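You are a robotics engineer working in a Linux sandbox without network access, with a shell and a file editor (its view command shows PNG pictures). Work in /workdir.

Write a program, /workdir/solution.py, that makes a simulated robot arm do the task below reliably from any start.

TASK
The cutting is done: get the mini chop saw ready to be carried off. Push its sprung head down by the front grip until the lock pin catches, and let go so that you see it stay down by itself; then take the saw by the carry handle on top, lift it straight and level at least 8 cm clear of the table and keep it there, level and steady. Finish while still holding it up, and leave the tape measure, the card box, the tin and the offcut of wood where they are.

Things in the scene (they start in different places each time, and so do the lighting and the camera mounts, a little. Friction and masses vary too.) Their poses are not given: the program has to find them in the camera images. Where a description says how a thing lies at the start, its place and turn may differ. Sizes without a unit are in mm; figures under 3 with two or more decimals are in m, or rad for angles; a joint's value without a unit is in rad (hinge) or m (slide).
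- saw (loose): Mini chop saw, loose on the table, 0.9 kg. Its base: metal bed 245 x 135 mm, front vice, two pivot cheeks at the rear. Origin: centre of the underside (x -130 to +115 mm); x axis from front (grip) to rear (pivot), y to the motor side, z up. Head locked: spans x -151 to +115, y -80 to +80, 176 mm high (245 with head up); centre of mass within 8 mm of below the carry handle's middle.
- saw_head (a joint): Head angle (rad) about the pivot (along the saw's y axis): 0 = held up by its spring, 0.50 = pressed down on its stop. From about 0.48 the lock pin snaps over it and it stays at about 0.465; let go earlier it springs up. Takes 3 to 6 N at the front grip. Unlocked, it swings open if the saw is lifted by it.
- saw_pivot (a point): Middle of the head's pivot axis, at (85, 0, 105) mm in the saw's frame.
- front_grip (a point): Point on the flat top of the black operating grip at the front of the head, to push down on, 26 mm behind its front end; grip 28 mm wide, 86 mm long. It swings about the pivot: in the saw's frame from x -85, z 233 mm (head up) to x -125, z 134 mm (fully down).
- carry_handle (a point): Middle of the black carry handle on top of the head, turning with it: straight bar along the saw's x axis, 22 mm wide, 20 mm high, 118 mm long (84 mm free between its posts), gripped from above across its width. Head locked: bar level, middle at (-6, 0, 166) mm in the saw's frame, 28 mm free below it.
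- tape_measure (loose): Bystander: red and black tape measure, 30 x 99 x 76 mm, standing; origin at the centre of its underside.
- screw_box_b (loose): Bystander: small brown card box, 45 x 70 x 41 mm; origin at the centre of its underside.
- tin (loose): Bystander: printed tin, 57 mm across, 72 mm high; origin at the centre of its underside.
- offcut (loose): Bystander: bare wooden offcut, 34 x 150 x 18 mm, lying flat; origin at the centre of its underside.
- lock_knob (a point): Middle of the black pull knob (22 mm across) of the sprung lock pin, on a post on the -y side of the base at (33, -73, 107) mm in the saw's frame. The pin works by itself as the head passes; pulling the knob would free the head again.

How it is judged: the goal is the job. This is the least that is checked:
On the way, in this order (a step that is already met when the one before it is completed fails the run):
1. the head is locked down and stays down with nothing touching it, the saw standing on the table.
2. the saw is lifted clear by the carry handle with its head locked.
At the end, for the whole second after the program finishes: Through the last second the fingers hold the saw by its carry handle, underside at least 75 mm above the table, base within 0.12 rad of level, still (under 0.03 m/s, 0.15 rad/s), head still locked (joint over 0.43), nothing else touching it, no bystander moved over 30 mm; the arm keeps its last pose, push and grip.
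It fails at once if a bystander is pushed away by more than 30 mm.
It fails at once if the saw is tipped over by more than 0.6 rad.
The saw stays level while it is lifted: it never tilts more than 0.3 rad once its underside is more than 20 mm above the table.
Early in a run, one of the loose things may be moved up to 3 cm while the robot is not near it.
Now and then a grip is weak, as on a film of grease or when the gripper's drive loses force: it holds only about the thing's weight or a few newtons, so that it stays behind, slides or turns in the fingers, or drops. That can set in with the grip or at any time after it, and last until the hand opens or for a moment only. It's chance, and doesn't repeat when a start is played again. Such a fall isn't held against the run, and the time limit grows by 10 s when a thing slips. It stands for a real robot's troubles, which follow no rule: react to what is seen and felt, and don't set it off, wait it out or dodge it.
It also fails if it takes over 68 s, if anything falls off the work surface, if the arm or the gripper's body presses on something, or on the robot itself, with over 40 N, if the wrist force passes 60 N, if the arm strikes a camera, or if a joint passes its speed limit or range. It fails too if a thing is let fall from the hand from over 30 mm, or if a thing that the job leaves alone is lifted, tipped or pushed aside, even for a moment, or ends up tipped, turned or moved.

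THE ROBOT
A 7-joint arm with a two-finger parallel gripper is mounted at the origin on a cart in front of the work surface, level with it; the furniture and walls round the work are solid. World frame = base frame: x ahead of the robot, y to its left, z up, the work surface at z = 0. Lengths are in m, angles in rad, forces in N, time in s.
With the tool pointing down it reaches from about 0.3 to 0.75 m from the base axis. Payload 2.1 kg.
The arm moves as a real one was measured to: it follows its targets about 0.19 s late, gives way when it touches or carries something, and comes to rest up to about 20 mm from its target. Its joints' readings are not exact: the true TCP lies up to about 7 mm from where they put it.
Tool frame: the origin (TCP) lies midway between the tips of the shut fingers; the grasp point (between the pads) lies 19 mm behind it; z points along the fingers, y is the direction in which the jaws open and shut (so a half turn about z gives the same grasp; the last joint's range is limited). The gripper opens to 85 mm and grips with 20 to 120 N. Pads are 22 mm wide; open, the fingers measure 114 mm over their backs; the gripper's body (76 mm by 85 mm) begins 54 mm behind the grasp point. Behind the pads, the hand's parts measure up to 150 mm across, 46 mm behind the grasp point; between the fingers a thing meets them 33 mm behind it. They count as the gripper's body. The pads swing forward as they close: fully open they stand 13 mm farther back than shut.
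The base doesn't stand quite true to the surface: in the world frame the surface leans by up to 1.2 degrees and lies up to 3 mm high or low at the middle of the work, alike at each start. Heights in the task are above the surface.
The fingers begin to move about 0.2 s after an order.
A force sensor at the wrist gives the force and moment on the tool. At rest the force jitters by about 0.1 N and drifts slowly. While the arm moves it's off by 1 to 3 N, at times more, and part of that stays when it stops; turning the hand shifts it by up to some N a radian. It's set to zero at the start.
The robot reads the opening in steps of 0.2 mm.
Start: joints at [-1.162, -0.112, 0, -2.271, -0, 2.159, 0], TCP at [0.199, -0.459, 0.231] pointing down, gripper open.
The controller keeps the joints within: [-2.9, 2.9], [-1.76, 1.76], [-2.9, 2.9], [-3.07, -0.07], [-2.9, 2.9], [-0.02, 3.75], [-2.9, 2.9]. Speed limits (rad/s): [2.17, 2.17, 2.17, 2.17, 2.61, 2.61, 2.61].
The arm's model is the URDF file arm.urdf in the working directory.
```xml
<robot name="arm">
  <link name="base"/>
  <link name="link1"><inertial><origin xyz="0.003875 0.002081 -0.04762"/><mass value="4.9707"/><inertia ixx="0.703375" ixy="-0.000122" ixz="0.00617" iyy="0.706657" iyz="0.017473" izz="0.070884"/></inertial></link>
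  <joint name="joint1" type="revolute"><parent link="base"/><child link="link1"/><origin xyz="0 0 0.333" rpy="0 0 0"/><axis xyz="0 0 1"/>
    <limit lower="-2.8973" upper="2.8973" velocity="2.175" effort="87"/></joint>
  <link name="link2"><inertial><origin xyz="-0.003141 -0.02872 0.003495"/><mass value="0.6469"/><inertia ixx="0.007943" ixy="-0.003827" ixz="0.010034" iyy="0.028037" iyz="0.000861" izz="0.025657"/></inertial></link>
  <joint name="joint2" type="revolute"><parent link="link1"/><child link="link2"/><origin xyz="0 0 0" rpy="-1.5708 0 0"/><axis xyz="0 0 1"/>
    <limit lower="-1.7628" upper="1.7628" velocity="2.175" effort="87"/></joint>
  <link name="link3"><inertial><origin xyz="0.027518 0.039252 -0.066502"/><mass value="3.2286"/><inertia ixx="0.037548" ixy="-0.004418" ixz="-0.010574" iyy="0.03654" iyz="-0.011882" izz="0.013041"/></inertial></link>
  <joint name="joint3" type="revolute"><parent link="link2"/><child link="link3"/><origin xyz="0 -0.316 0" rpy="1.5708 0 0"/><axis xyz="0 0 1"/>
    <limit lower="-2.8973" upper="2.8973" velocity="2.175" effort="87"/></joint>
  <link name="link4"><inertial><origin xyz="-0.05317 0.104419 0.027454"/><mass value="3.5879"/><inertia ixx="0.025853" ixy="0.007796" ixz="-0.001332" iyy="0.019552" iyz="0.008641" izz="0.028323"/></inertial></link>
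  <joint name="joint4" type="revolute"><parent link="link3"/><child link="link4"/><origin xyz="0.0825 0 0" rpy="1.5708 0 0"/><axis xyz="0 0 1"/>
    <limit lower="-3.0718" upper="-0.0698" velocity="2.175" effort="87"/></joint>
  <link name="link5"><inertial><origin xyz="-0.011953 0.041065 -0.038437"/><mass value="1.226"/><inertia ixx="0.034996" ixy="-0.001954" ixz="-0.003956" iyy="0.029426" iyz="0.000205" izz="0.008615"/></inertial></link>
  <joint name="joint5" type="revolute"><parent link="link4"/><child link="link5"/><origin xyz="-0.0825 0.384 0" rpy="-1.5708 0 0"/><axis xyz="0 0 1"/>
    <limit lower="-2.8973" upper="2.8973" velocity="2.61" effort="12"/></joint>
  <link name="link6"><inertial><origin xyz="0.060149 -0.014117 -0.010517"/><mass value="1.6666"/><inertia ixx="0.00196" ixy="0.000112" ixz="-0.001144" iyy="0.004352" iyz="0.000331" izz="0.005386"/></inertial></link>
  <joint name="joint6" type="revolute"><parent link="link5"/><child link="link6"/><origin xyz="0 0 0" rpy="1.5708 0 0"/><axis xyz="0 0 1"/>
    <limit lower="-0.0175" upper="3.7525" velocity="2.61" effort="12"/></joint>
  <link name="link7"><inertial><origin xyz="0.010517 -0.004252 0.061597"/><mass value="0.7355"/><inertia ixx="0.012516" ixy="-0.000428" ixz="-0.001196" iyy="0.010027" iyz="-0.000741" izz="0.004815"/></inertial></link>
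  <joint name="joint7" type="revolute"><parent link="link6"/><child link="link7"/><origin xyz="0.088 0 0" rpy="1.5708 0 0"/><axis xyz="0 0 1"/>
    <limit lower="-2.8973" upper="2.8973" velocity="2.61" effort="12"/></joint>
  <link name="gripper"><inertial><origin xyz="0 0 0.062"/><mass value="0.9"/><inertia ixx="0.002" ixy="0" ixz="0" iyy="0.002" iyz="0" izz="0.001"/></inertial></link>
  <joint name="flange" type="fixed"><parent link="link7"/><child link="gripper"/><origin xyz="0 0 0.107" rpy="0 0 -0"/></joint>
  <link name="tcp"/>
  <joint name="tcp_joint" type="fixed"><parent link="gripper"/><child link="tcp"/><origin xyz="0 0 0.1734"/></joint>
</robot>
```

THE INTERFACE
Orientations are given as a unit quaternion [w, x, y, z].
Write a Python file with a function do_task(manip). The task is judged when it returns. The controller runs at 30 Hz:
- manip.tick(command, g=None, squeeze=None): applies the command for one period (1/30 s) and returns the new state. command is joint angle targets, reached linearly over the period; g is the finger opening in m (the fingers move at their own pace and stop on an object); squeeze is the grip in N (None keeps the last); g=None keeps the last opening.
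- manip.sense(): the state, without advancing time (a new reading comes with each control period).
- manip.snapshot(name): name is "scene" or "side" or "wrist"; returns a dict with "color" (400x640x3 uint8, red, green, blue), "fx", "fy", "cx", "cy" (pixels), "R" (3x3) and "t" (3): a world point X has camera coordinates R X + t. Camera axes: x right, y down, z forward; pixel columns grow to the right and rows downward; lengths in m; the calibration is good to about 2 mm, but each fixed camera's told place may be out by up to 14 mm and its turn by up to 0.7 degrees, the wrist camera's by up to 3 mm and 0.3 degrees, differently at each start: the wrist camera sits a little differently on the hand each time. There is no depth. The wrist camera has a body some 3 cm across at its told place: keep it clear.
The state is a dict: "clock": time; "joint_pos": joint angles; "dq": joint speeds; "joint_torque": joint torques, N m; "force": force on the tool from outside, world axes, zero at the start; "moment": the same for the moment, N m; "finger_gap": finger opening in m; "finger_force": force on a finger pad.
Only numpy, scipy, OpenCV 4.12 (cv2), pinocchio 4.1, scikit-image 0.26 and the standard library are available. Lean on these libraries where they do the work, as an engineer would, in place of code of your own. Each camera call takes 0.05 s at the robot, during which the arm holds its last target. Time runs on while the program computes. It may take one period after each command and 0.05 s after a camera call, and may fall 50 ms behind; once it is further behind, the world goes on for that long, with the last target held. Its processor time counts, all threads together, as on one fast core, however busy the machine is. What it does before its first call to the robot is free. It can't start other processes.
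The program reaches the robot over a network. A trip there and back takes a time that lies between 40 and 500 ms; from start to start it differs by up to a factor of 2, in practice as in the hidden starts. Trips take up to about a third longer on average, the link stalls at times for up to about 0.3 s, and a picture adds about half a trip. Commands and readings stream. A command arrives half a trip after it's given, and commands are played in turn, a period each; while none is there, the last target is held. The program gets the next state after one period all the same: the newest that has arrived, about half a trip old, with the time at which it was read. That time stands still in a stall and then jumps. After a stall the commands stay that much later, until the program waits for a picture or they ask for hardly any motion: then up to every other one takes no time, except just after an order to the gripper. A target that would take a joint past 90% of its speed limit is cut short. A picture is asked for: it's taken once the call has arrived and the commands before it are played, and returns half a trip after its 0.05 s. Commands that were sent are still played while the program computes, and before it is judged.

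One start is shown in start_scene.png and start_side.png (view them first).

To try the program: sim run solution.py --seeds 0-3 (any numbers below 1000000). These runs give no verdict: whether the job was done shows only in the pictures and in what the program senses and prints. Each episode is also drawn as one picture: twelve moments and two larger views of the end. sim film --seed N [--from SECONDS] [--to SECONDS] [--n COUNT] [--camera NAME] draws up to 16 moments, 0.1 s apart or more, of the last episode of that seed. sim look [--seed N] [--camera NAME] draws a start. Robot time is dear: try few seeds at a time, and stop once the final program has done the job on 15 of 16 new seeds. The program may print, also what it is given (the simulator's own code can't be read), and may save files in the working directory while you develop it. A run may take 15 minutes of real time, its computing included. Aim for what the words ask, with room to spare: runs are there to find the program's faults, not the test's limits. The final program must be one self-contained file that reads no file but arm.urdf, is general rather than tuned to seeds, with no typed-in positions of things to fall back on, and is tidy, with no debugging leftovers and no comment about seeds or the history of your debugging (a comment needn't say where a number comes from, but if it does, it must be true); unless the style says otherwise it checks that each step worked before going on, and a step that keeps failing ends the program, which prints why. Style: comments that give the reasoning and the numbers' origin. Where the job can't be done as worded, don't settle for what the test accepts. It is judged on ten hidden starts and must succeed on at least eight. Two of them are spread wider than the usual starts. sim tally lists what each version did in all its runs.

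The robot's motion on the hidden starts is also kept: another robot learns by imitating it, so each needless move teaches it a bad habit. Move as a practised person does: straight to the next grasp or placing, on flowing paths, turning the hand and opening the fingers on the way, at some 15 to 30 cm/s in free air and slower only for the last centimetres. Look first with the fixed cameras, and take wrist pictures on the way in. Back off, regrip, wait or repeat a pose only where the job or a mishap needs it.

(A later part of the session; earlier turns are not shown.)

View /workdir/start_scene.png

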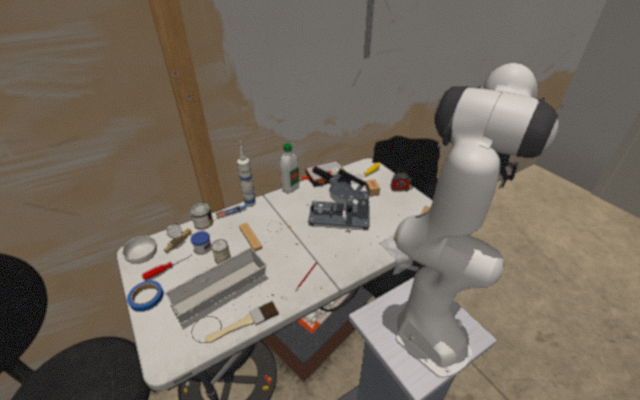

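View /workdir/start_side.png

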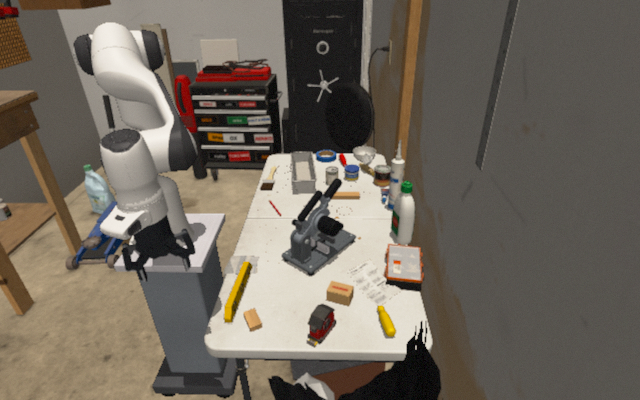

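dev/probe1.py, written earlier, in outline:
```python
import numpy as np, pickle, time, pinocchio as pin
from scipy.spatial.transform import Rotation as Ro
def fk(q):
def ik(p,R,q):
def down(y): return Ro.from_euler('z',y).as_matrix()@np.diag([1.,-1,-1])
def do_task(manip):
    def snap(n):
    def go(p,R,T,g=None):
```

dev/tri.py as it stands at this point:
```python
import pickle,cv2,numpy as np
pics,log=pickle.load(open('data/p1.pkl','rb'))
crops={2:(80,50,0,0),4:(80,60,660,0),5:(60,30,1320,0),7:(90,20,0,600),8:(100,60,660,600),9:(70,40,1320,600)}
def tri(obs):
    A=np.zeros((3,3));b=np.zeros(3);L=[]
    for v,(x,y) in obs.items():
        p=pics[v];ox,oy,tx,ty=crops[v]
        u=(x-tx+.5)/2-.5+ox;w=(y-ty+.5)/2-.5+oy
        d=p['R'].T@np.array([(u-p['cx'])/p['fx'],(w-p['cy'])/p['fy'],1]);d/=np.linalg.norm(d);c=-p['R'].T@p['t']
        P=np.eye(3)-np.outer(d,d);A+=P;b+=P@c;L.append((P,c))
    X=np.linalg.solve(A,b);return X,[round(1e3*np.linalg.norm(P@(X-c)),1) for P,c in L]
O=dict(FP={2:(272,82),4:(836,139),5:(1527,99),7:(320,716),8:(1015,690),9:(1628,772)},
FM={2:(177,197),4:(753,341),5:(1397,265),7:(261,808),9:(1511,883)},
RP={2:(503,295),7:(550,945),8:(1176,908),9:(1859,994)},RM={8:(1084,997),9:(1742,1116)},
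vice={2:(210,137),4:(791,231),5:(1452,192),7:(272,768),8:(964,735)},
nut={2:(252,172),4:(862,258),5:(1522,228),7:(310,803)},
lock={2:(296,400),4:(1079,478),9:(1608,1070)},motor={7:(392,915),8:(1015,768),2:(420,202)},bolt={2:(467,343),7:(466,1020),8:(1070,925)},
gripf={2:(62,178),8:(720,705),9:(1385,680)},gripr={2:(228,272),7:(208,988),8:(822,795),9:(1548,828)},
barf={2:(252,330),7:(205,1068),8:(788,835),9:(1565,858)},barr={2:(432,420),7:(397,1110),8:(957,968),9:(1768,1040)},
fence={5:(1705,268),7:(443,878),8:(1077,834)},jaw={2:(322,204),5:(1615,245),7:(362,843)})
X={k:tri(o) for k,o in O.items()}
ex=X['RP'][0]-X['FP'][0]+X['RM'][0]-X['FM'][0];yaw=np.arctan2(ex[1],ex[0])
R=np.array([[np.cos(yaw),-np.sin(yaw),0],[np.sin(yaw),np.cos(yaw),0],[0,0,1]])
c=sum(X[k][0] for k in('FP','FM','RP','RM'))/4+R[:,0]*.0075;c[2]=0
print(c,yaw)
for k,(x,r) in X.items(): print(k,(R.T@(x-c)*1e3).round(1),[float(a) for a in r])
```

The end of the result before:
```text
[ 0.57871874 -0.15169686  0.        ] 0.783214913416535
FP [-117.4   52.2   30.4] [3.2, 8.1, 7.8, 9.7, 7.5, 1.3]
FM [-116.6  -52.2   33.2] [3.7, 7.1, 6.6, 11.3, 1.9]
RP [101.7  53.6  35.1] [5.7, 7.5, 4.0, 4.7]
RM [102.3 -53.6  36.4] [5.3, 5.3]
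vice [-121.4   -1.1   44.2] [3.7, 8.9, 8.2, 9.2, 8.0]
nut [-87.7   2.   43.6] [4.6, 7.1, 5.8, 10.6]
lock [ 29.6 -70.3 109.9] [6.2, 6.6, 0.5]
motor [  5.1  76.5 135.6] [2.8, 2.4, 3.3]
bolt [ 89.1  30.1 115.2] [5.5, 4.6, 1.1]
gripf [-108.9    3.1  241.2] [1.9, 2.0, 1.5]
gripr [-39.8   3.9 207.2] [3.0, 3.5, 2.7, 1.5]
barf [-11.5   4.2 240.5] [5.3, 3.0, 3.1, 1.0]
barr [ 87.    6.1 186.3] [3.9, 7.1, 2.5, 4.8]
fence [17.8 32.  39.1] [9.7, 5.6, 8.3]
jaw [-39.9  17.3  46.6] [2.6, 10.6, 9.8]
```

```bash
cd /workdir; cat >> dev/tri.py <<'E'
from scipy.optimize import least_squares
from scipy.spatial.transform import Rotation as Ro
K=list(O);V=list(crops)
def res(z,show=False):
    P=z[:3*len(K)].reshape(-1,3);C=z[3*len(K):-2].reshape(-1,6);r=[]
    for i,k in enumerate(K):
        for v,(x,y) in O[k].items():
            p=pics[v];ox,oy,tx,ty=crops[v];d=C[V.index(v)]
            u=(x-tx+.5)/2-.5+ox;w=(y-ty+.5)/2-.5+oy
            Y=Ro.from_rotvec(d[3:]).apply(p['R']@P[i]+p['t'])+d[:3]
            n=Y[:2]/Y[2]; n=n*(1+z[-2]+z[-1]*(n@n))
            wt=2 if k in('FP','FM','RP','RM') else .7 if k in('vice','lock','bolt') else .3
            r+=[wt*(n[0]*p['fx']+p['cx']-u),wt*(n[1]*p['fy']+p['cy']-w)]
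    if show: print(np.round(r,1))
    return np.r_[r,(C[:,:3]/.004).ravel(),(C[:,3:]/.01).ravel(),z[-2]/.01,z[-1]/.05]
z=least_squares(res,np.r_[np.ravel([X[k][0] for k in K]),np.zeros(6*len(V)+2)]).x
res(z,True);print(z[-2:]);print((z[3*len(K):-2].reshape(-1,6)*1e3).round(1))
X={k:(z[3*i:3*i+3],) for i,k in enumerate(K)}
ex=X['RP'][0]-X['FP'][0]+X['RM'][0]-X['FM'][0];ey=X['RP'][0]+X['FP'][0]-X['RM'][0]-X['FM'][0]
ex/=np.linalg.norm(ex);ez=np.cross(ex,ey);ez/=np.linalg.norm(ez);R=np.c_[ex,np.cross(ez,ex),ez]
c=sum(X[k][0] for k in('FP','FM','RP','RM'))/4+R[:,0]*.0075
print(c,Ro.from_matrix(R).as_euler('xyz'))
for k,(x,) in X.items(): print(k,(R.T@(x-c)*1e3).round(1))
E
python3 dev/tri.py | tail -n +17
```

```text
[ 0.5  0.  -0.1  0.   0.1  0.1 -0.  -0.3 -0.2  0.  -0.5  0.1 -0.6  0.5
  0.  -0.1 -0.1 -0.1  0.2  0.1  0.5 -0.3  0.3  0.2 -0.5 -0.2  0.3  0.1
 -0.1 -0.2 -0.1 -0.5  0.1  0.4  0.3 -0.1 -0.   0.1 -0.1  0.1 -0.1  0.1
  0.1 -0.2  0.1  0.1  0.1 -0.1 -0.2 -0.1 -0.   0.1 -0.  -1.1  0.4  0.4
 -0.1  0.3  0.3  0.5  0.2 -0.1 -0.5 -0.3 -0.1 -0.5  0.6 -0.  -0.6  0.4
 -0.1 -0.1  0.1  0.4  0.1 -0.2 -0.2 -0.4  0.1  0.6  0.5  0.2 -0.2 -0.2
  0.1  0.4  0.5  0.   0.2 -0.1 -0.4 -0.4 -0.2 -0.2 -0.4 -0.   0.1  0.2
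  0.4  0.1 -0.  -0.2 -0.5  0.4  0.5 -0.1 -0.5 -0.3  0.2  0.6  0.6 -0.4]
[ 0.00278842 -0.00027773]
[[ -1.4   2.1  -0.2   1.6  -5.7  -1. ]
 [ -2.8  -3.3   1.1   7.7  -5.8   2.7]
 [  0.5  -3.1  -0.1   7.5   2.7  -0. ]
 [  0.5   4.1  -0.9 -14.5   3.7   1.5]
 [ -2.1   1.8  -1.7 -12.2  -5.8   2.2]
 [ -0.7   0.2   2.1   3.   -5.    3.5]]
[ 0.57768163 -0.15122282  0.02769663] [-0.00619475  0.00716104  0.79179239]
FP [-116.2   53.4   -0.8]
FM [-115.9  -53.4    0.8]
RP [100.9  54.1   0.8]
RM [101.2 -54.1  -0.8]
vice [-1.213e+02  1.000e-01  1.300e+01]
nut [-86.5   0.7  12.9]
lock [ 32.3 -71.9  82.3]
motor [  2.2  78.4 103.6]
bolt [85.8 30.8 82.3]
gripf [-111.9    3.1  207. ]
gripr [-43.6   3.3 172.1]
barf [-15.4   2.9 205.6]
barr [ 84.4   4.1 151.9]
fence [14.4 32.8 10.1]
jaw [-41.2  17.   16. ]
```

```bash
cd /workdir; cat >> dev/tri.py <<'E'
c0=c-R[:,2]*.0235
out=[]
for j,v in enumerate(V):
    p=dict(pics[v]);d=z[3*len(K):-2].reshape(-1,6)[j];Q=Ro.from_rotvec(d[3:]).as_matrix()
    Rr,t=Q@p['R'],Q@p['t']+d[:3]
    p['R'],p['t']=Rr@R,Rr@c0+t; p['fx']*=1+z[-2];p['fy']*=1+z[-2];out.append(p)
pickle.dump(out,open('data/views_saw.pkl','wb'))
E
python3 dev/tri.py >/dev/null
cat > dev/model.py <<'E'
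import numpy as np,cv2,pickle
from scipy.spatial.transform import Rotation as Ro
def box(x,y,z,b=0):
    c=np.array([(i,j,k) for i in x for j in y for k in z],float); s=np.sign(c-c.mean(0))
    return np.vstack([c-b*s*(1-e) for e in np.eye(3)]) if b else c
def cyl(x,z,r,y):
    a=np.linspace(0,2*np.pi,16,endpoint=False)
    return np.array([(x+r*np.cos(t),j,z+r*np.sin(t)) for t in a for j in y])
def parts():
  return [ # verts, on head, black
 (box((-130,115),(-67.5,67.5),(4,23),3),0,0),
 (np.vstack([cyl(85,105,20,(15,28)),box((60,110),(15,28),(22,23))]),0,0),
 (np.vstack([cyl(85,105,20,(-28,-15)),box((60,110),(-28,-15),(22,23))]),0,0),
 (box((22,44),(-60,-35),(22,118)),0,0),
 (cyl(33,107,11,(-80,-66)),0,1),
 (cyl(0,36,11,(-129,-113))[:,[1,0,2]],0,1),
 (cyl(1,88,50,(-12,12)),1,0),
 (cyl(1,88,30,(12,30)),1,0),
 (cyl(1,88,27,(30,80)),1,1),
 (np.vstack([cyl(85,105,18,(-14,14)),cyl(40,110,14,(-12,12))]),1,0),
 (box((-63,-48),(-8,8),(120,158)),1,0),
 (box((36,51),(-8,8),(120,158)),1,0),
 (box((-151,-65),(-14,14),(117,141.5),6),1,1),
 (box((-65,53),(-11,11),(156,176),5),1,1)]
if __name__=='__main__':
    V=pickle.load(open('data/views_saw.pkl','rb'));crops=[(80,50),(80,60),(60,30),(90,20),(100,60),(70,40)];ims=[]
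    for p,(x,y) in zip(V,crops):
        im=cv2.resize((255*(p['color'][y:y+300,x:x+330,::-1]/255.)**.5).astype(np.uint8),None,fx=3,fy=3,interpolation=cv2.INTER_CUBIC)
        for v,h,b in parts():
            if h: v=Ro.from_euler('y',.465).apply(v-[85,0,105])+[85,0,105]
            Y=v/1e3@p['R'].T+p['t'];u=(Y[:,:2]/Y[:,2:]*p['fx']+[p['cx']-x+.5,p['cy']-y+.5])*3-.5
            cv2.polylines(im,[cv2.convexHull((u*16).astype(np.int32))],True,(0,0,255) if b else (0,200,0),1,cv2.LINE_AA,4)
        ims.append(im)
    cv2.imwrite('dev/m.png',np.vstack([np.hstack(ims[:2]),np.hstack(ims[3:5])]))
    cv2.imwrite('dev/m2.png',np.hstack([ims[2],ims[5]]))
E
python3 dev/model.py
```

View /workdir/dev/m.png

View /workdir/dev/m2.png

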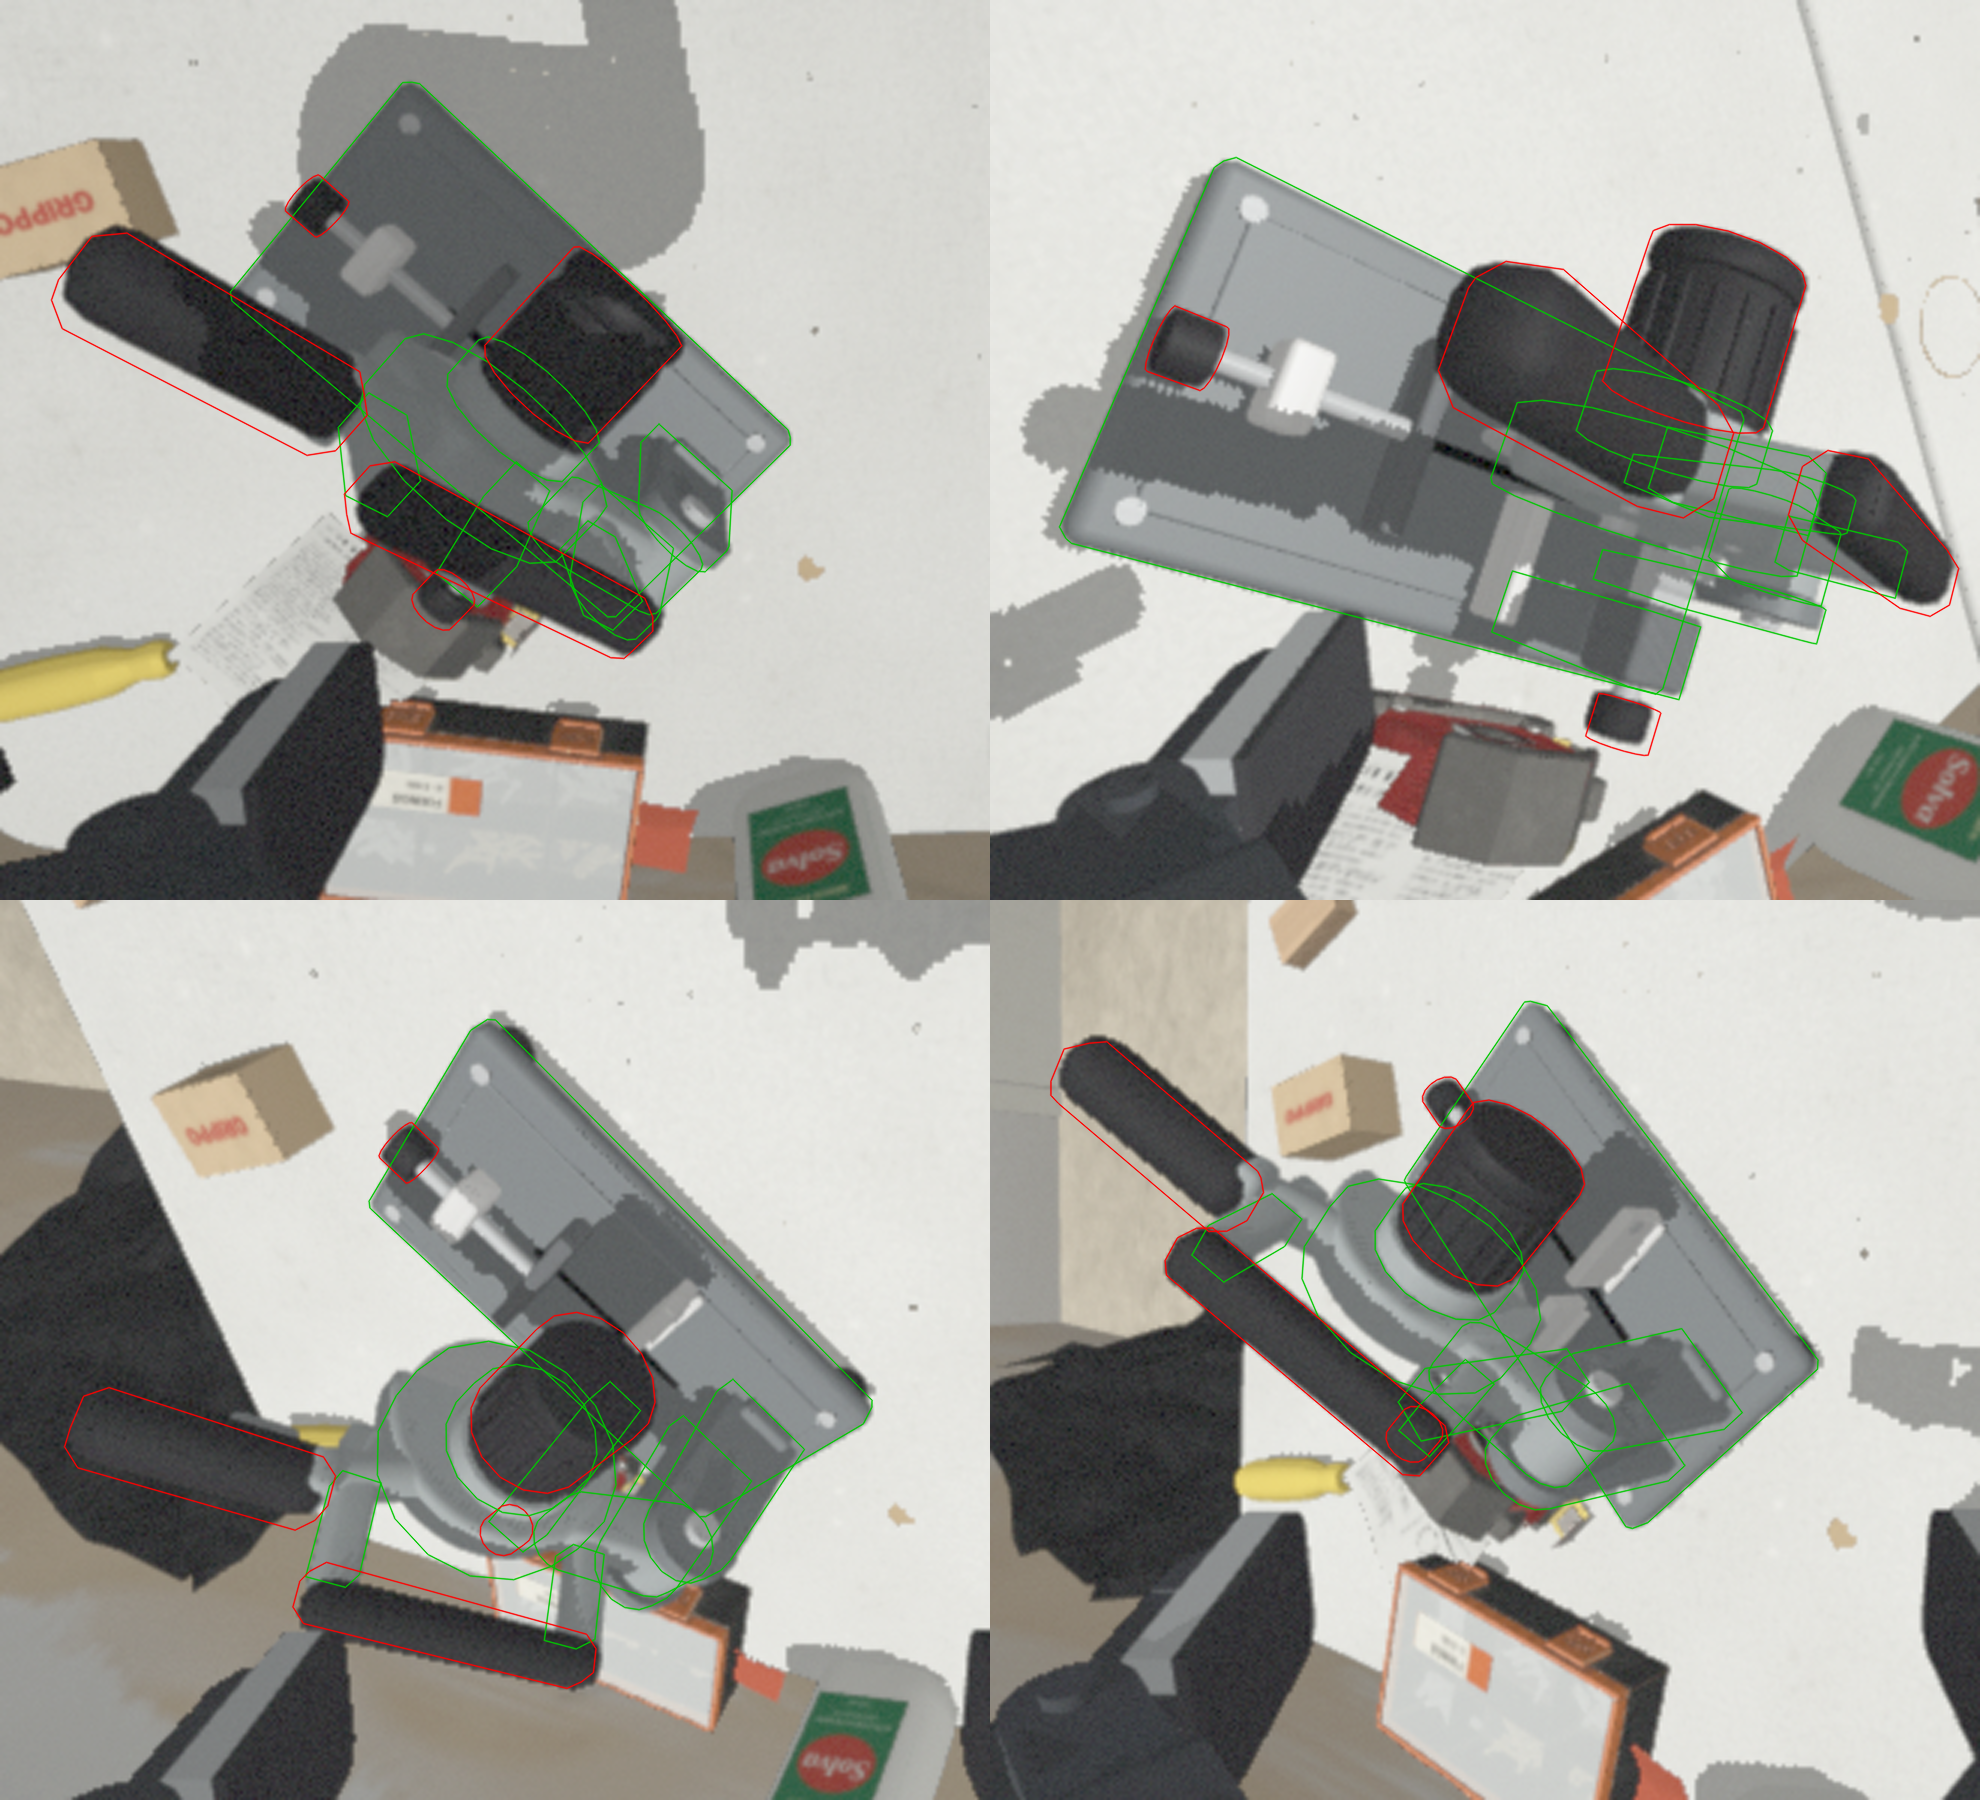

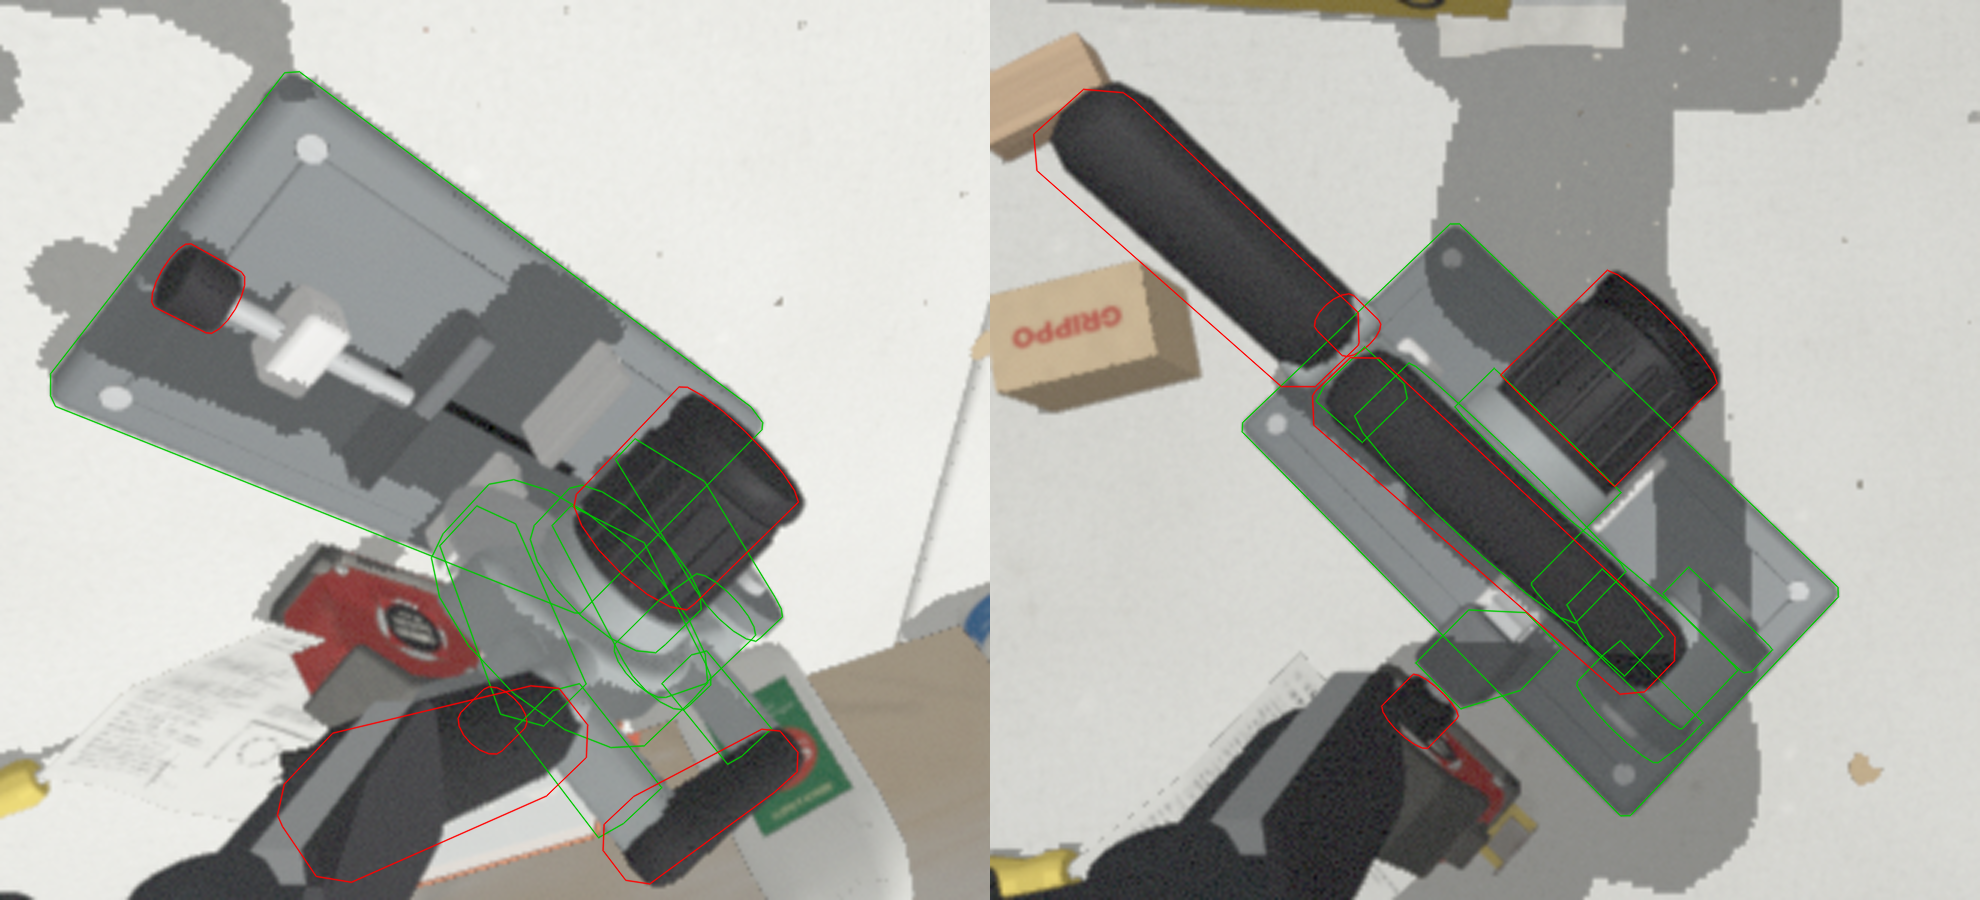

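```bash
cd /workdir; cat > dev/vis.py <<'E'
from dataclasses import dataclass, replace

import cv2
import numpy as np
import pinocchio as pin
from scipy import ndimage
from scipy.spatial.transform import Rotation

cv2.setNumThreads(1)

# ---------------------------------------------------------------- the saw
# Points in the saw's frame with the head locked, from the task's description.
HEAD_UP, HEAD_LOCKED, HEAD_STOP = 0.0, 0.465, 0.50
PIVOT = np.array([0.085, 0.0, 0.105])
HANDLE = np.array([-0.006, 0.0, 0.166])
BLACK, GREY, BACKGROUND, HAND = range(4)  # the first three go from dark to light


def box(xs, ys, zs):
    return np.array([(x, y, z) for x in xs for y in ys for z in zs], float)


def drum(x, z, radius, ys):
    """Corners of a cylinder that lies along y."""
    turn = np.linspace(0, 2 * np.pi, 16, endpoint=False)
    return np.array([(x + radius * np.cos(a), y, z + radius * np.sin(a)) for a in turn for y in ys])


def bar(x0, x1, z, width, height, taper=7, tip=.6, n=.8):
    """Corners of a bar along x, rounded in section and tapered at its ends."""
    turn = np.linspace(0, 2 * np.pi, 16, endpoint=False)
    ring = np.c_[np.cos(turn), np.sin(turn)]
    ring = np.sign(ring) * np.abs(ring) ** n * (width / 2, height / 2)
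    stations = ((x0, tip), (x0 + taper, 1), (x1 - taper, 1), (x1, tip))
    return np.array([(x, k * u, z + k * v) for x, k in stations for u, v in ring])

def make(P):
  return [
    (np.vstack([box((-130, 115), (-67.5, 67.5), (P['bz0'], P['bz1'])), box((-126, 111), (-63.5, 63.5), (23,))]), GREY, False),
    (np.vstack([drum(85, 105, P['cr'], (15, P['cy'])), box((62, 108), (15, P['cy']), (23,))]), GREY, False),
    (np.vstack([drum(85, 105, P['cr'], (-P['cy'], -15)), box((62, 108), (-P['cy'], -15), (23,))]), GREY, False),
    (box((22, 44), (-60, -35), (23, 118)), GREY, False),
    (drum(33, 107, P['kr'], (P['k0'], P['k1'])), BLACK, False),
    (drum(0, P['vz'], P['vr'], (P['v0'], P['v1']))[:, [1, 0, 2]], BLACK, False),
    (drum(P['gx'], P['gz'], P['gr'], (-11, 11)), GREY, True),
    (drum(P['mx'], P['mz'], 29, (11, P['m0'])), GREY, True),
    (np.vstack([drum(P['mx'], P['mz'], P['mr'], (P['m0'],)),drum(P['mx'], P['mz'], P['mr2'], (P['m1'],))]), BLACK, True),
    (np.vstack([drum(85, 105, 18, (-14, 14)), drum(40, 110, 14, (-11, 11))]), GREY, True),
    (box((-63, -48), (-8, 8), (120, 157)), GREY, True),
    (box((36, 51), (-8, 8), (120, 157)), GREY, True),
    (bar(P['f0'], P['f1'], P['fz'], P['fw'], P['fh'],P['ft'],P['tip'],P['n']), BLACK, True),
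    (bar(P['h0'], P['h1'], 166, P['hw'], P['hh'],P['ht'],P['tip'],P['n']), BLACK, True)]
P0=dict(bz0=5,bz1=18,cr=20,cy=28,kr=11,k0=-79,k1=-66,vz=36,vr=11,v0=-129,v1=-113,gx=1,gz=85,gr=45,mx=1,mz=88,mr=27,mr2=27,m0=31,m1=80,f0=-151,f1=-66,fz=129,fw=28,fh=24,ft=7,tip=.6,n=.8,h0=-65,h1=53,hw=22,hh=20,ht=6)
PARTS=make(P0)
def install(parts):
    global CORNERS,PART_OF,SHADE,ON_HEAD,SPANS
    CORNERS = np.vstack([c for c, _, _ in parts]) / 1000
    PART_OF = np.concatenate([np.full(len(c), i) for i, (c, _, _) in enumerate(parts)])
    SHADE = np.array([s for _, s, _ in parts] + [BACKGROUND, HAND])
    ON_HEAD = np.array([h for _, _, h in parts])
    SPANS = [np.flatnonzero(PART_OF == i) for i in range(len(parts))]
install(PARTS)


def rot(vector):
    return pin.exp3(np.array(vector, float))


@dataclass
class Saw:
    """Where the saw is: its origin, its axes and the angle of its head."""
    pos: np.ndarray
    axes: np.ndarray
    head: float

    def on_head(self, points, head=None):
        """World place of points of the head, given as they lie when it is locked."""
        swing = rot([0, HEAD_LOCKED - (self.head if head is None else head), 0])
        return ((points - PIVOT) @ swing.T + PIVOT) @ self.axes.T + self.pos

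    def corners(self):
        return np.where(ON_HEAD[PART_OF, None], self.on_head(CORNERS), CORNERS @ self.axes.T + self.pos)

    def moved(self, shift=(0, 0, 0), turn=(0, 0, 0)):
        return Saw(self.pos + shift, rot(turn) @ self.axes, self.head)

    @property
    def yaw(self):
        return np.arctan2(self.axes[1, 0], self.axes[0, 0])

    @property
    def tilt(self):
        return np.arccos(min(1.0, self.axes[2, 2]))


class Picture:
    """One camera picture, prepared for matching the saw's outline."""

    def __init__(self, shot, blur, hand=()):
        self.R, self.t = np.asarray(shot["R"]), np.asarray(shot["t"])
        self.focal = np.array([shot["fx"], shot["fy"]])
        self.centre = np.array([shot["cx"], shot["cy"]])
        self.hand = [cv2.convexHull(self.project(part).astype(np.int32)) for part in hand]
        red, green, blue = cv2.split(np.asarray(shot["color"]))
        value = cv2.max(cv2.max(red, green), blue).astype(np.float32)
        dark, light = np.percentile(value[::4, ::4], (0.5, 99))
        self.light = np.sqrt(np.clip((value - dark) / (light - dark), 0, 1) + 0.03).astype(np.float32)
        self.sharp = cv2.GaussianBlur(self.light, (0, 0), 0.8)
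        soft = cv2.GaussianBlur(self.light, (0, 0), blur)
        gx, gy = (cv2.Sobel(soft, cv2.CV_32F, *d, scale=blur / 8) for d in ((1, 0), (0, 1)))
        self.slope = cv2.merge([g / (cv2.magnitude(gx, gy) + 0.03) for g in (gx, gy)])

    def project(self, points):
        local = points @ self.R.T + self.t
        return local[..., :2] / np.maximum(local[..., 2:], 0.01) * self.focal + self.centre

    def flow(self, points):
        """Pixels that each point moves per metre along the world's axes (n x 2 x 3)."""
        local = points @ self.R.T + self.t
        depth = local[:, 2, None, None]
        return self.focal[:, None] * (self.R[:2] - local[:, :2, None] / depth * self.R[2]) / depth

    def outline(self, saw, spacing):
        corners = saw.corners()
        pixels = self.project(corners).astype(np.float32)
        away = np.bincount(PART_OF, np.linalg.norm(corners + self.R.T @ self.t, axis=1)) / np.bincount(PART_OF)
        away[0] = np.inf
        drawn = np.full(self.light.shape, len(SPANS), np.uint8)
        starts, ends = [], []
        for part in np.argsort(-away):
            hull = SPANS[part][cv2.convexHull(pixels[SPANS[part]], returnPoints=False)[:, 0]]
            cv2.fillConvexPoly(drawn, (pixels[hull] * 16).astype(np.int32), int(part), shift=4)
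            starts += [hull]
            ends += [hull[1:], hull[:1]]
        for hull in self.hand:
            cv2.fillConvexPoly(drawn, hull, len(SPANS) + 1)
        starts, ends = np.concatenate(starts), np.concatenate(ends)
        sides = pixels[ends] - pixels[starts]
        lengths = np.linalg.norm(sides, axis=1)
        run = np.cumsum(lengths)
        marks = np.arange(spacing / 2, run[-1], spacing)
        side = np.searchsorted(run, marks)
        share = ((run[side] - marks) / lengths[side])[:, None]
        points = share * corners[starts[side]] + (1 - share) * corners[ends[side]]
        normals = sides[side][:, ::-1] * (1, -1) / lengths[side, None]
        part, at = PART_OF[starts[side]], self.project(points)
        inside, outside = (sample(drawn, (at + k * normals)[None], cv2.INTER_NEAREST, len(SPANS) + 1)[0] for k in (-1.5, 2.5))
        keep = (inside == part) & (SHADE[outside] > SHADE[part]) & (SHADE[outside] != HAND)
        return points[keep], normals[keep], part[keep]

    def match(self, saw, shifts, spacing):
        """How well the outline lies on edges (1 at best) with the saw shifted by each (x, y)."""
        points, normals, _ = self.outline(saw, spacing)
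        if len(points) < 20:
            return np.zeros(len(shifts))
        moves = shifts @ self.flow(points)[:, :, :2].reshape(-1, 2).T
        slopes = sample(self.slope, moves.reshape(len(shifts), -1, 2) + self.project(points), cv2.INTER_NEAREST)
        return slopes.reshape(len(shifts), -1) @ normals.ravel().astype(np.float32) / len(points)

    def edges(self,saw,reach,spacing=4):
        points, normals, part = self.outline(saw, spacing)
        steps = np.arange(-reach - 1.5, reach + 2)
        rise = np.diff(sample(self.sharp, self.project(points)[:, None] + steps[:, None] * normals[:, None]), axis=1)
        offsets = np.arange(-reach, reach + 1)
        before, mid, after = rise[:, :-2], rise[:, 1:-1], rise[:, 2:]
        peaks = (mid >= before) & (mid > after)
        merit = peaks * np.minimum(mid, 0.06) * np.exp(-0.5 * (offsets / reach) ** 2)
        best = np.arange(len(points)), merit.argmax(axis=1)
        found = merit[best] > 0.012
        bend = np.minimum(before[best] - 2 * mid[best] + after[best], -1e-6)
        miss = offsets[best[1]] + np.clip(0.5 * (before[best] - after[best]) / bend, -0.5, 0.5)
        return points, normals, part, miss, found

    def refine(self, saw, place_sd, turn_sd, head_sd, reaches=(10, 7, 4, 3, 3, 3)):
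        prior = np.diag(1 / np.r_[place_sd, turn_sd, head_sd] ** 2)
        total = np.zeros(7)
        for reach in reaches:
            points, normals, part, miss, found = self.edges(saw, reach)
            across = np.einsum("ni,nij->nj", normals, self.flow(points))
            swing = np.cross(points - saw.on_head(PIVOT), saw.axes[:, 1]) * ON_HEAD[part, None]
            rows = np.c_[across, np.cross(points - saw.pos, across), (across * swing).sum(axis=1)]
            step = np.zeros(7)
            for _ in range(4):
                weight = 0.2 * found / (1 + ((miss - rows @ step) / (0.35 * reach)) ** 2) ** 2
                step = np.linalg.solve((rows.T * weight) @ rows + prior, rows.T @ (weight * miss) - prior @ total)
            total += step
            saw = replace(saw.moved(step[:3], step[3:6]), head=saw.head + step[6])
        return saw, np.mean(found & (np.abs(miss - rows @ step) < 1.5))


def sample(image, pixels, mode=cv2.INTER_LINEAR, border=None):
    edge = cv2.BORDER_REPLICATE if border is None and image.ndim == 2 else cv2.BORDER_CONSTANT
    return cv2.remap(image, pixels.astype(np.float32), None, mode, borderMode=edge, borderValue=border or 0)


def square_grid(half, step):
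    line = np.arange(-half, half + step / 2, step)
    return np.stack(np.meshgrid(line, line, indexing="ij"), axis=-1)

def hand_parts(tcp, axes, gap):
    tip = -0.013 * (gap / 0.085) ** 2 + 0.003
    finger = np.vstack([box((-0.014, 0.014), (gap / 2 - 0.003, gap / 2 + 0.012), (tip, tip - 0.04))])
    link = np.vstack([box((-0.022, 0.022), (gap / 2 - 0.003, gap / 2 + 0.025), (tip - 0.028,)), box((-0.024, 0.024), (0.01, 0.08), (-0.07,))])
    body = box((-0.04, 0.04), (-0.06, 0.06), (-0.068, -0.08))
    return [part @ axes.T + tcp for part in (finger, finger * (1, -1, 1), link, link * (1, -1, 1), body)]
E
cat > dev/fitmodel.py <<'E'
import sys;sys.path.insert(0,'dev')
import vis,pickle,numpy as np,cv2
from vis import *
from probe1 import fk
V=pickle.load(open('data/views_saw.pkl','rb'));raw=pickle.load(open('data/p1.pkl','rb'))[0]
pics=[]
for p,i in zip(V,(2,4,5,7,8,9)):
    tcp,R=fk(p['state']['joint_pos']);r=raw[i]
    hp=[((h@r['R'].T+r['t'])-p['t'])@p['R'] for h in hand_parts(tcp,R,.085)]
    pics.append(Picture(p,3,hp))
P=dict(P0);K=list(P);saws=[Saw(np.zeros(3),np.eye(3),0.) for _ in V]
sd=np.array([.1 if k in('tip','n') else .4 if k in ('f0','h0','h1','fw','hw','hh','m1') else 3 for k in K])
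from scipy.optimize import least_squares
for it in range(6):
    install(make(P));obs=[]
    for j,p in enumerate(pics):
        saws[j],q=p.refine(saws[j],[.005]*3,[.02]*3,1e-4);pts,n,part,miss,f=p.edges(saws[j],4,3)
        obs.append((p.project(pts)[f]+n[f]*miss[f,None],n[f],part[f]));print(round(q,2),end=' ')
    print()
    def res(z):
        install(make(dict(zip(K,z[:len(K)]))));r=[]
        for j,(p,(u,n,part)) in enumerate(zip(pics,obs)):
            d=z[len(K)+6*j:][:6];px=p.project(saws[j].moved(d[:3]/1e3,d[3:]/1e3).corners())
            r.append(np.where(vis.PART_OF[None]==part[:,None],n@px.T,-1e9).max(1)-(n*u).sum(1))
        return np.r_[np.concatenate(r),(z[:len(K)]-[P0[k] for k in K])/sd,z[len(K):]/10]
    z=least_squares(res,np.r_[[P[k] for k in K],np.zeros(36)],loss='soft_l1',f_scale=.6,max_nfev=8).x
    P=dict(zip(K,z[:len(K)]))
print({k:round(float(v),2) for k,v in P.items()});install(make(P));ims=[]
for p,v,s,(x,y) in zip(pics,V,saws,[(80,50),(80,60),(60,30),(90,20),(100,60),(70,40)]):
    s,q=p.refine(s,[.005]*3,[.02]*3,1e-4);print(s.pos.round(4),pin.log3(s.axes).round(3),q)
    im=cv2.resize((255*(v['color'][y:y+300,x:x+330,::-1]/255.)**.5).astype(np.uint8),None,fx=2,fy=2,interpolation=cv2.INTER_CUBIC)
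    pts,n,part,miss,f=p.edges(s,3)
    for u,m,ff in zip(p.project(pts),miss,f): cv2.circle(im,tuple(((u-[x,y]+.5)*2).astype(int)),1,(0,255,0) if ff and abs(m)<1.5 else (0,0,255),-1)
    for h in p.hand: cv2.polylines(im,[((h-[x,y])*2).astype(np.int32)],True,(255,0,0))
    ims.append(im)
cv2.imwrite('dev/m.png',np.vstack([np.hstack(ims[:3]),np.hstack(ims[3:])]))
E
python3 dev/fitmodel.py
```

View /workdir/dev/m.png

```bash
cd /workdir; mkdir -p data/look; time (for s in $(seq 100 179); do for c in scene side; do f=$(sim look --seed $s --camera $c | awk '{print $2}'); mv $f data/look/${s}_$c.png; done; done); ls data/look | wc -l
```

```text
0.8 0.73 0.88 0.6 0.64 0.96 
0.91 0.97 0.91 0.65 0.79 0.92 
0.97 0.99 0.95 0.68 0.84 0.93 
0.98 0.97 0.95 0.7 0.83 0.94 
0.97 0.96 0.96 0.69 0.86 0.95 
0.97 0.98 0.97 0.71 0.86 0.95 
{'bz0': 7.55, 'bz1': 18.14, 'cr': 20.19, 'cy': 25.51, 'kr': 11.0, 'k0': -79.0, 'k1': -66.0, 'vz': 35.8, 'vr': 10.82, 'v0': -128.58, 'v1': -114.38, 'gx': -1.49, 'gz': 84.79, 'gr': 42.43, 'mx': 1.78, 'mz': 89.22, 'mr': 26.31, 'mr2': 26.99, 'm0': 23.79, 'm1': 79.68, 'f0': -150.91, 'f1': -67.79, 'fz': 122.27, 'fw': 27.9, 'fh': 25.6, 'ft': 8.51, 'tip': 0.72, 'n': 0.77, 'h0': -63.41, 'h1': 53.0, 'hw': 22.36, 'hh': 20.3, 'ht': 6.21}
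[0.0004 0.0001 0.0015] [-0.011  0.005  0.004] 0.9719626168224299
[-0.001  -0.0002 -0.0007] [-0.012  0.021  0.005] 0.9772727272727273
[-0.0011  0.0017  0.003 ] [0.    0.006 0.001] 0.9690721649484536
[0.0006 0.0012 0.002 ] [ 0.005  0.002 -0.001] 0.7172131147540983
[0.0011 0.0042 0.0016] [ 0.011 -0.001  0.005] 0.8559670781893004
[0.0008 0.     0.0025] [-0.016  0.001  0.002] 0.9547325102880658
```

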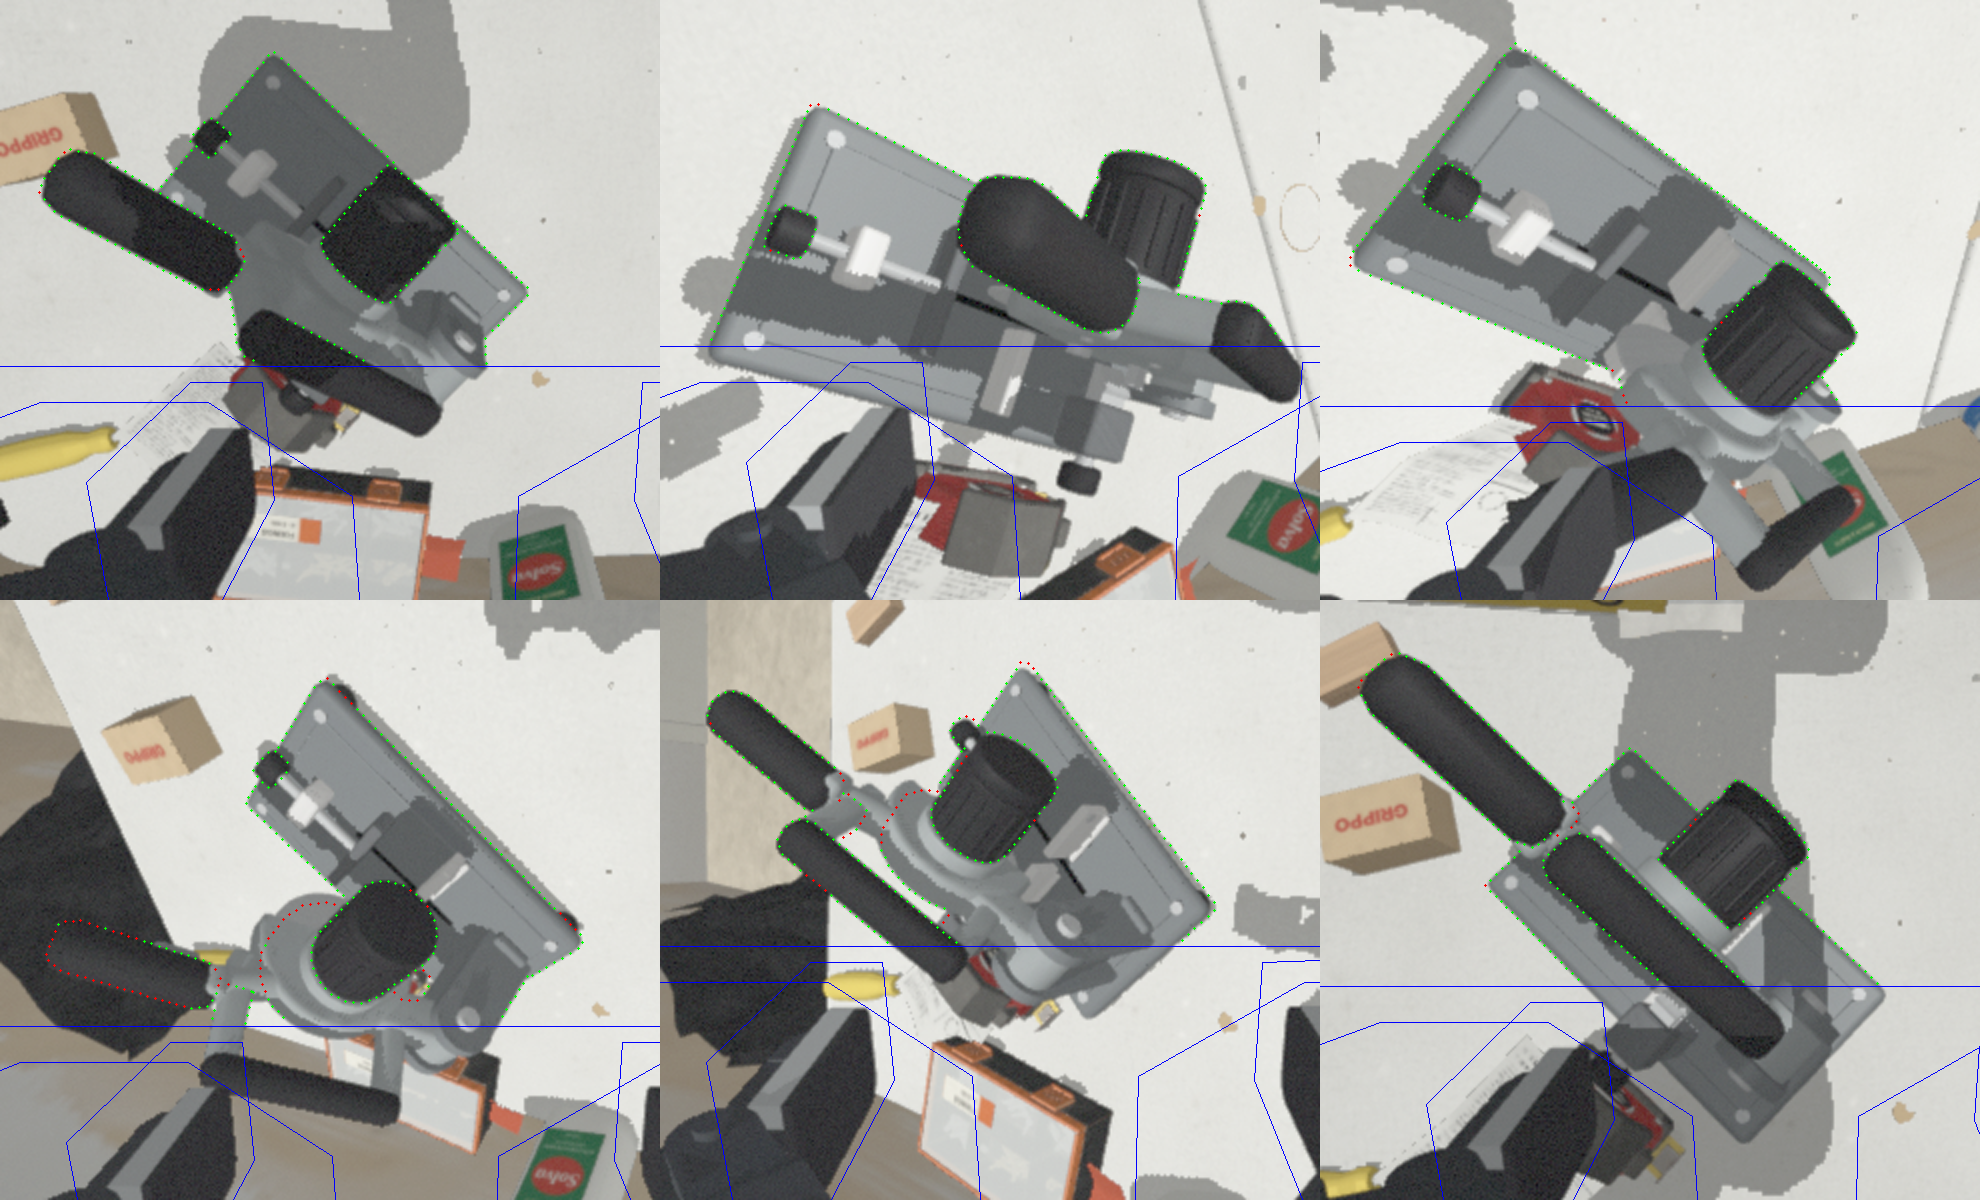

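```text
160

real	6m54.431s
user	0m5.782s
sys	0m1.522s
```

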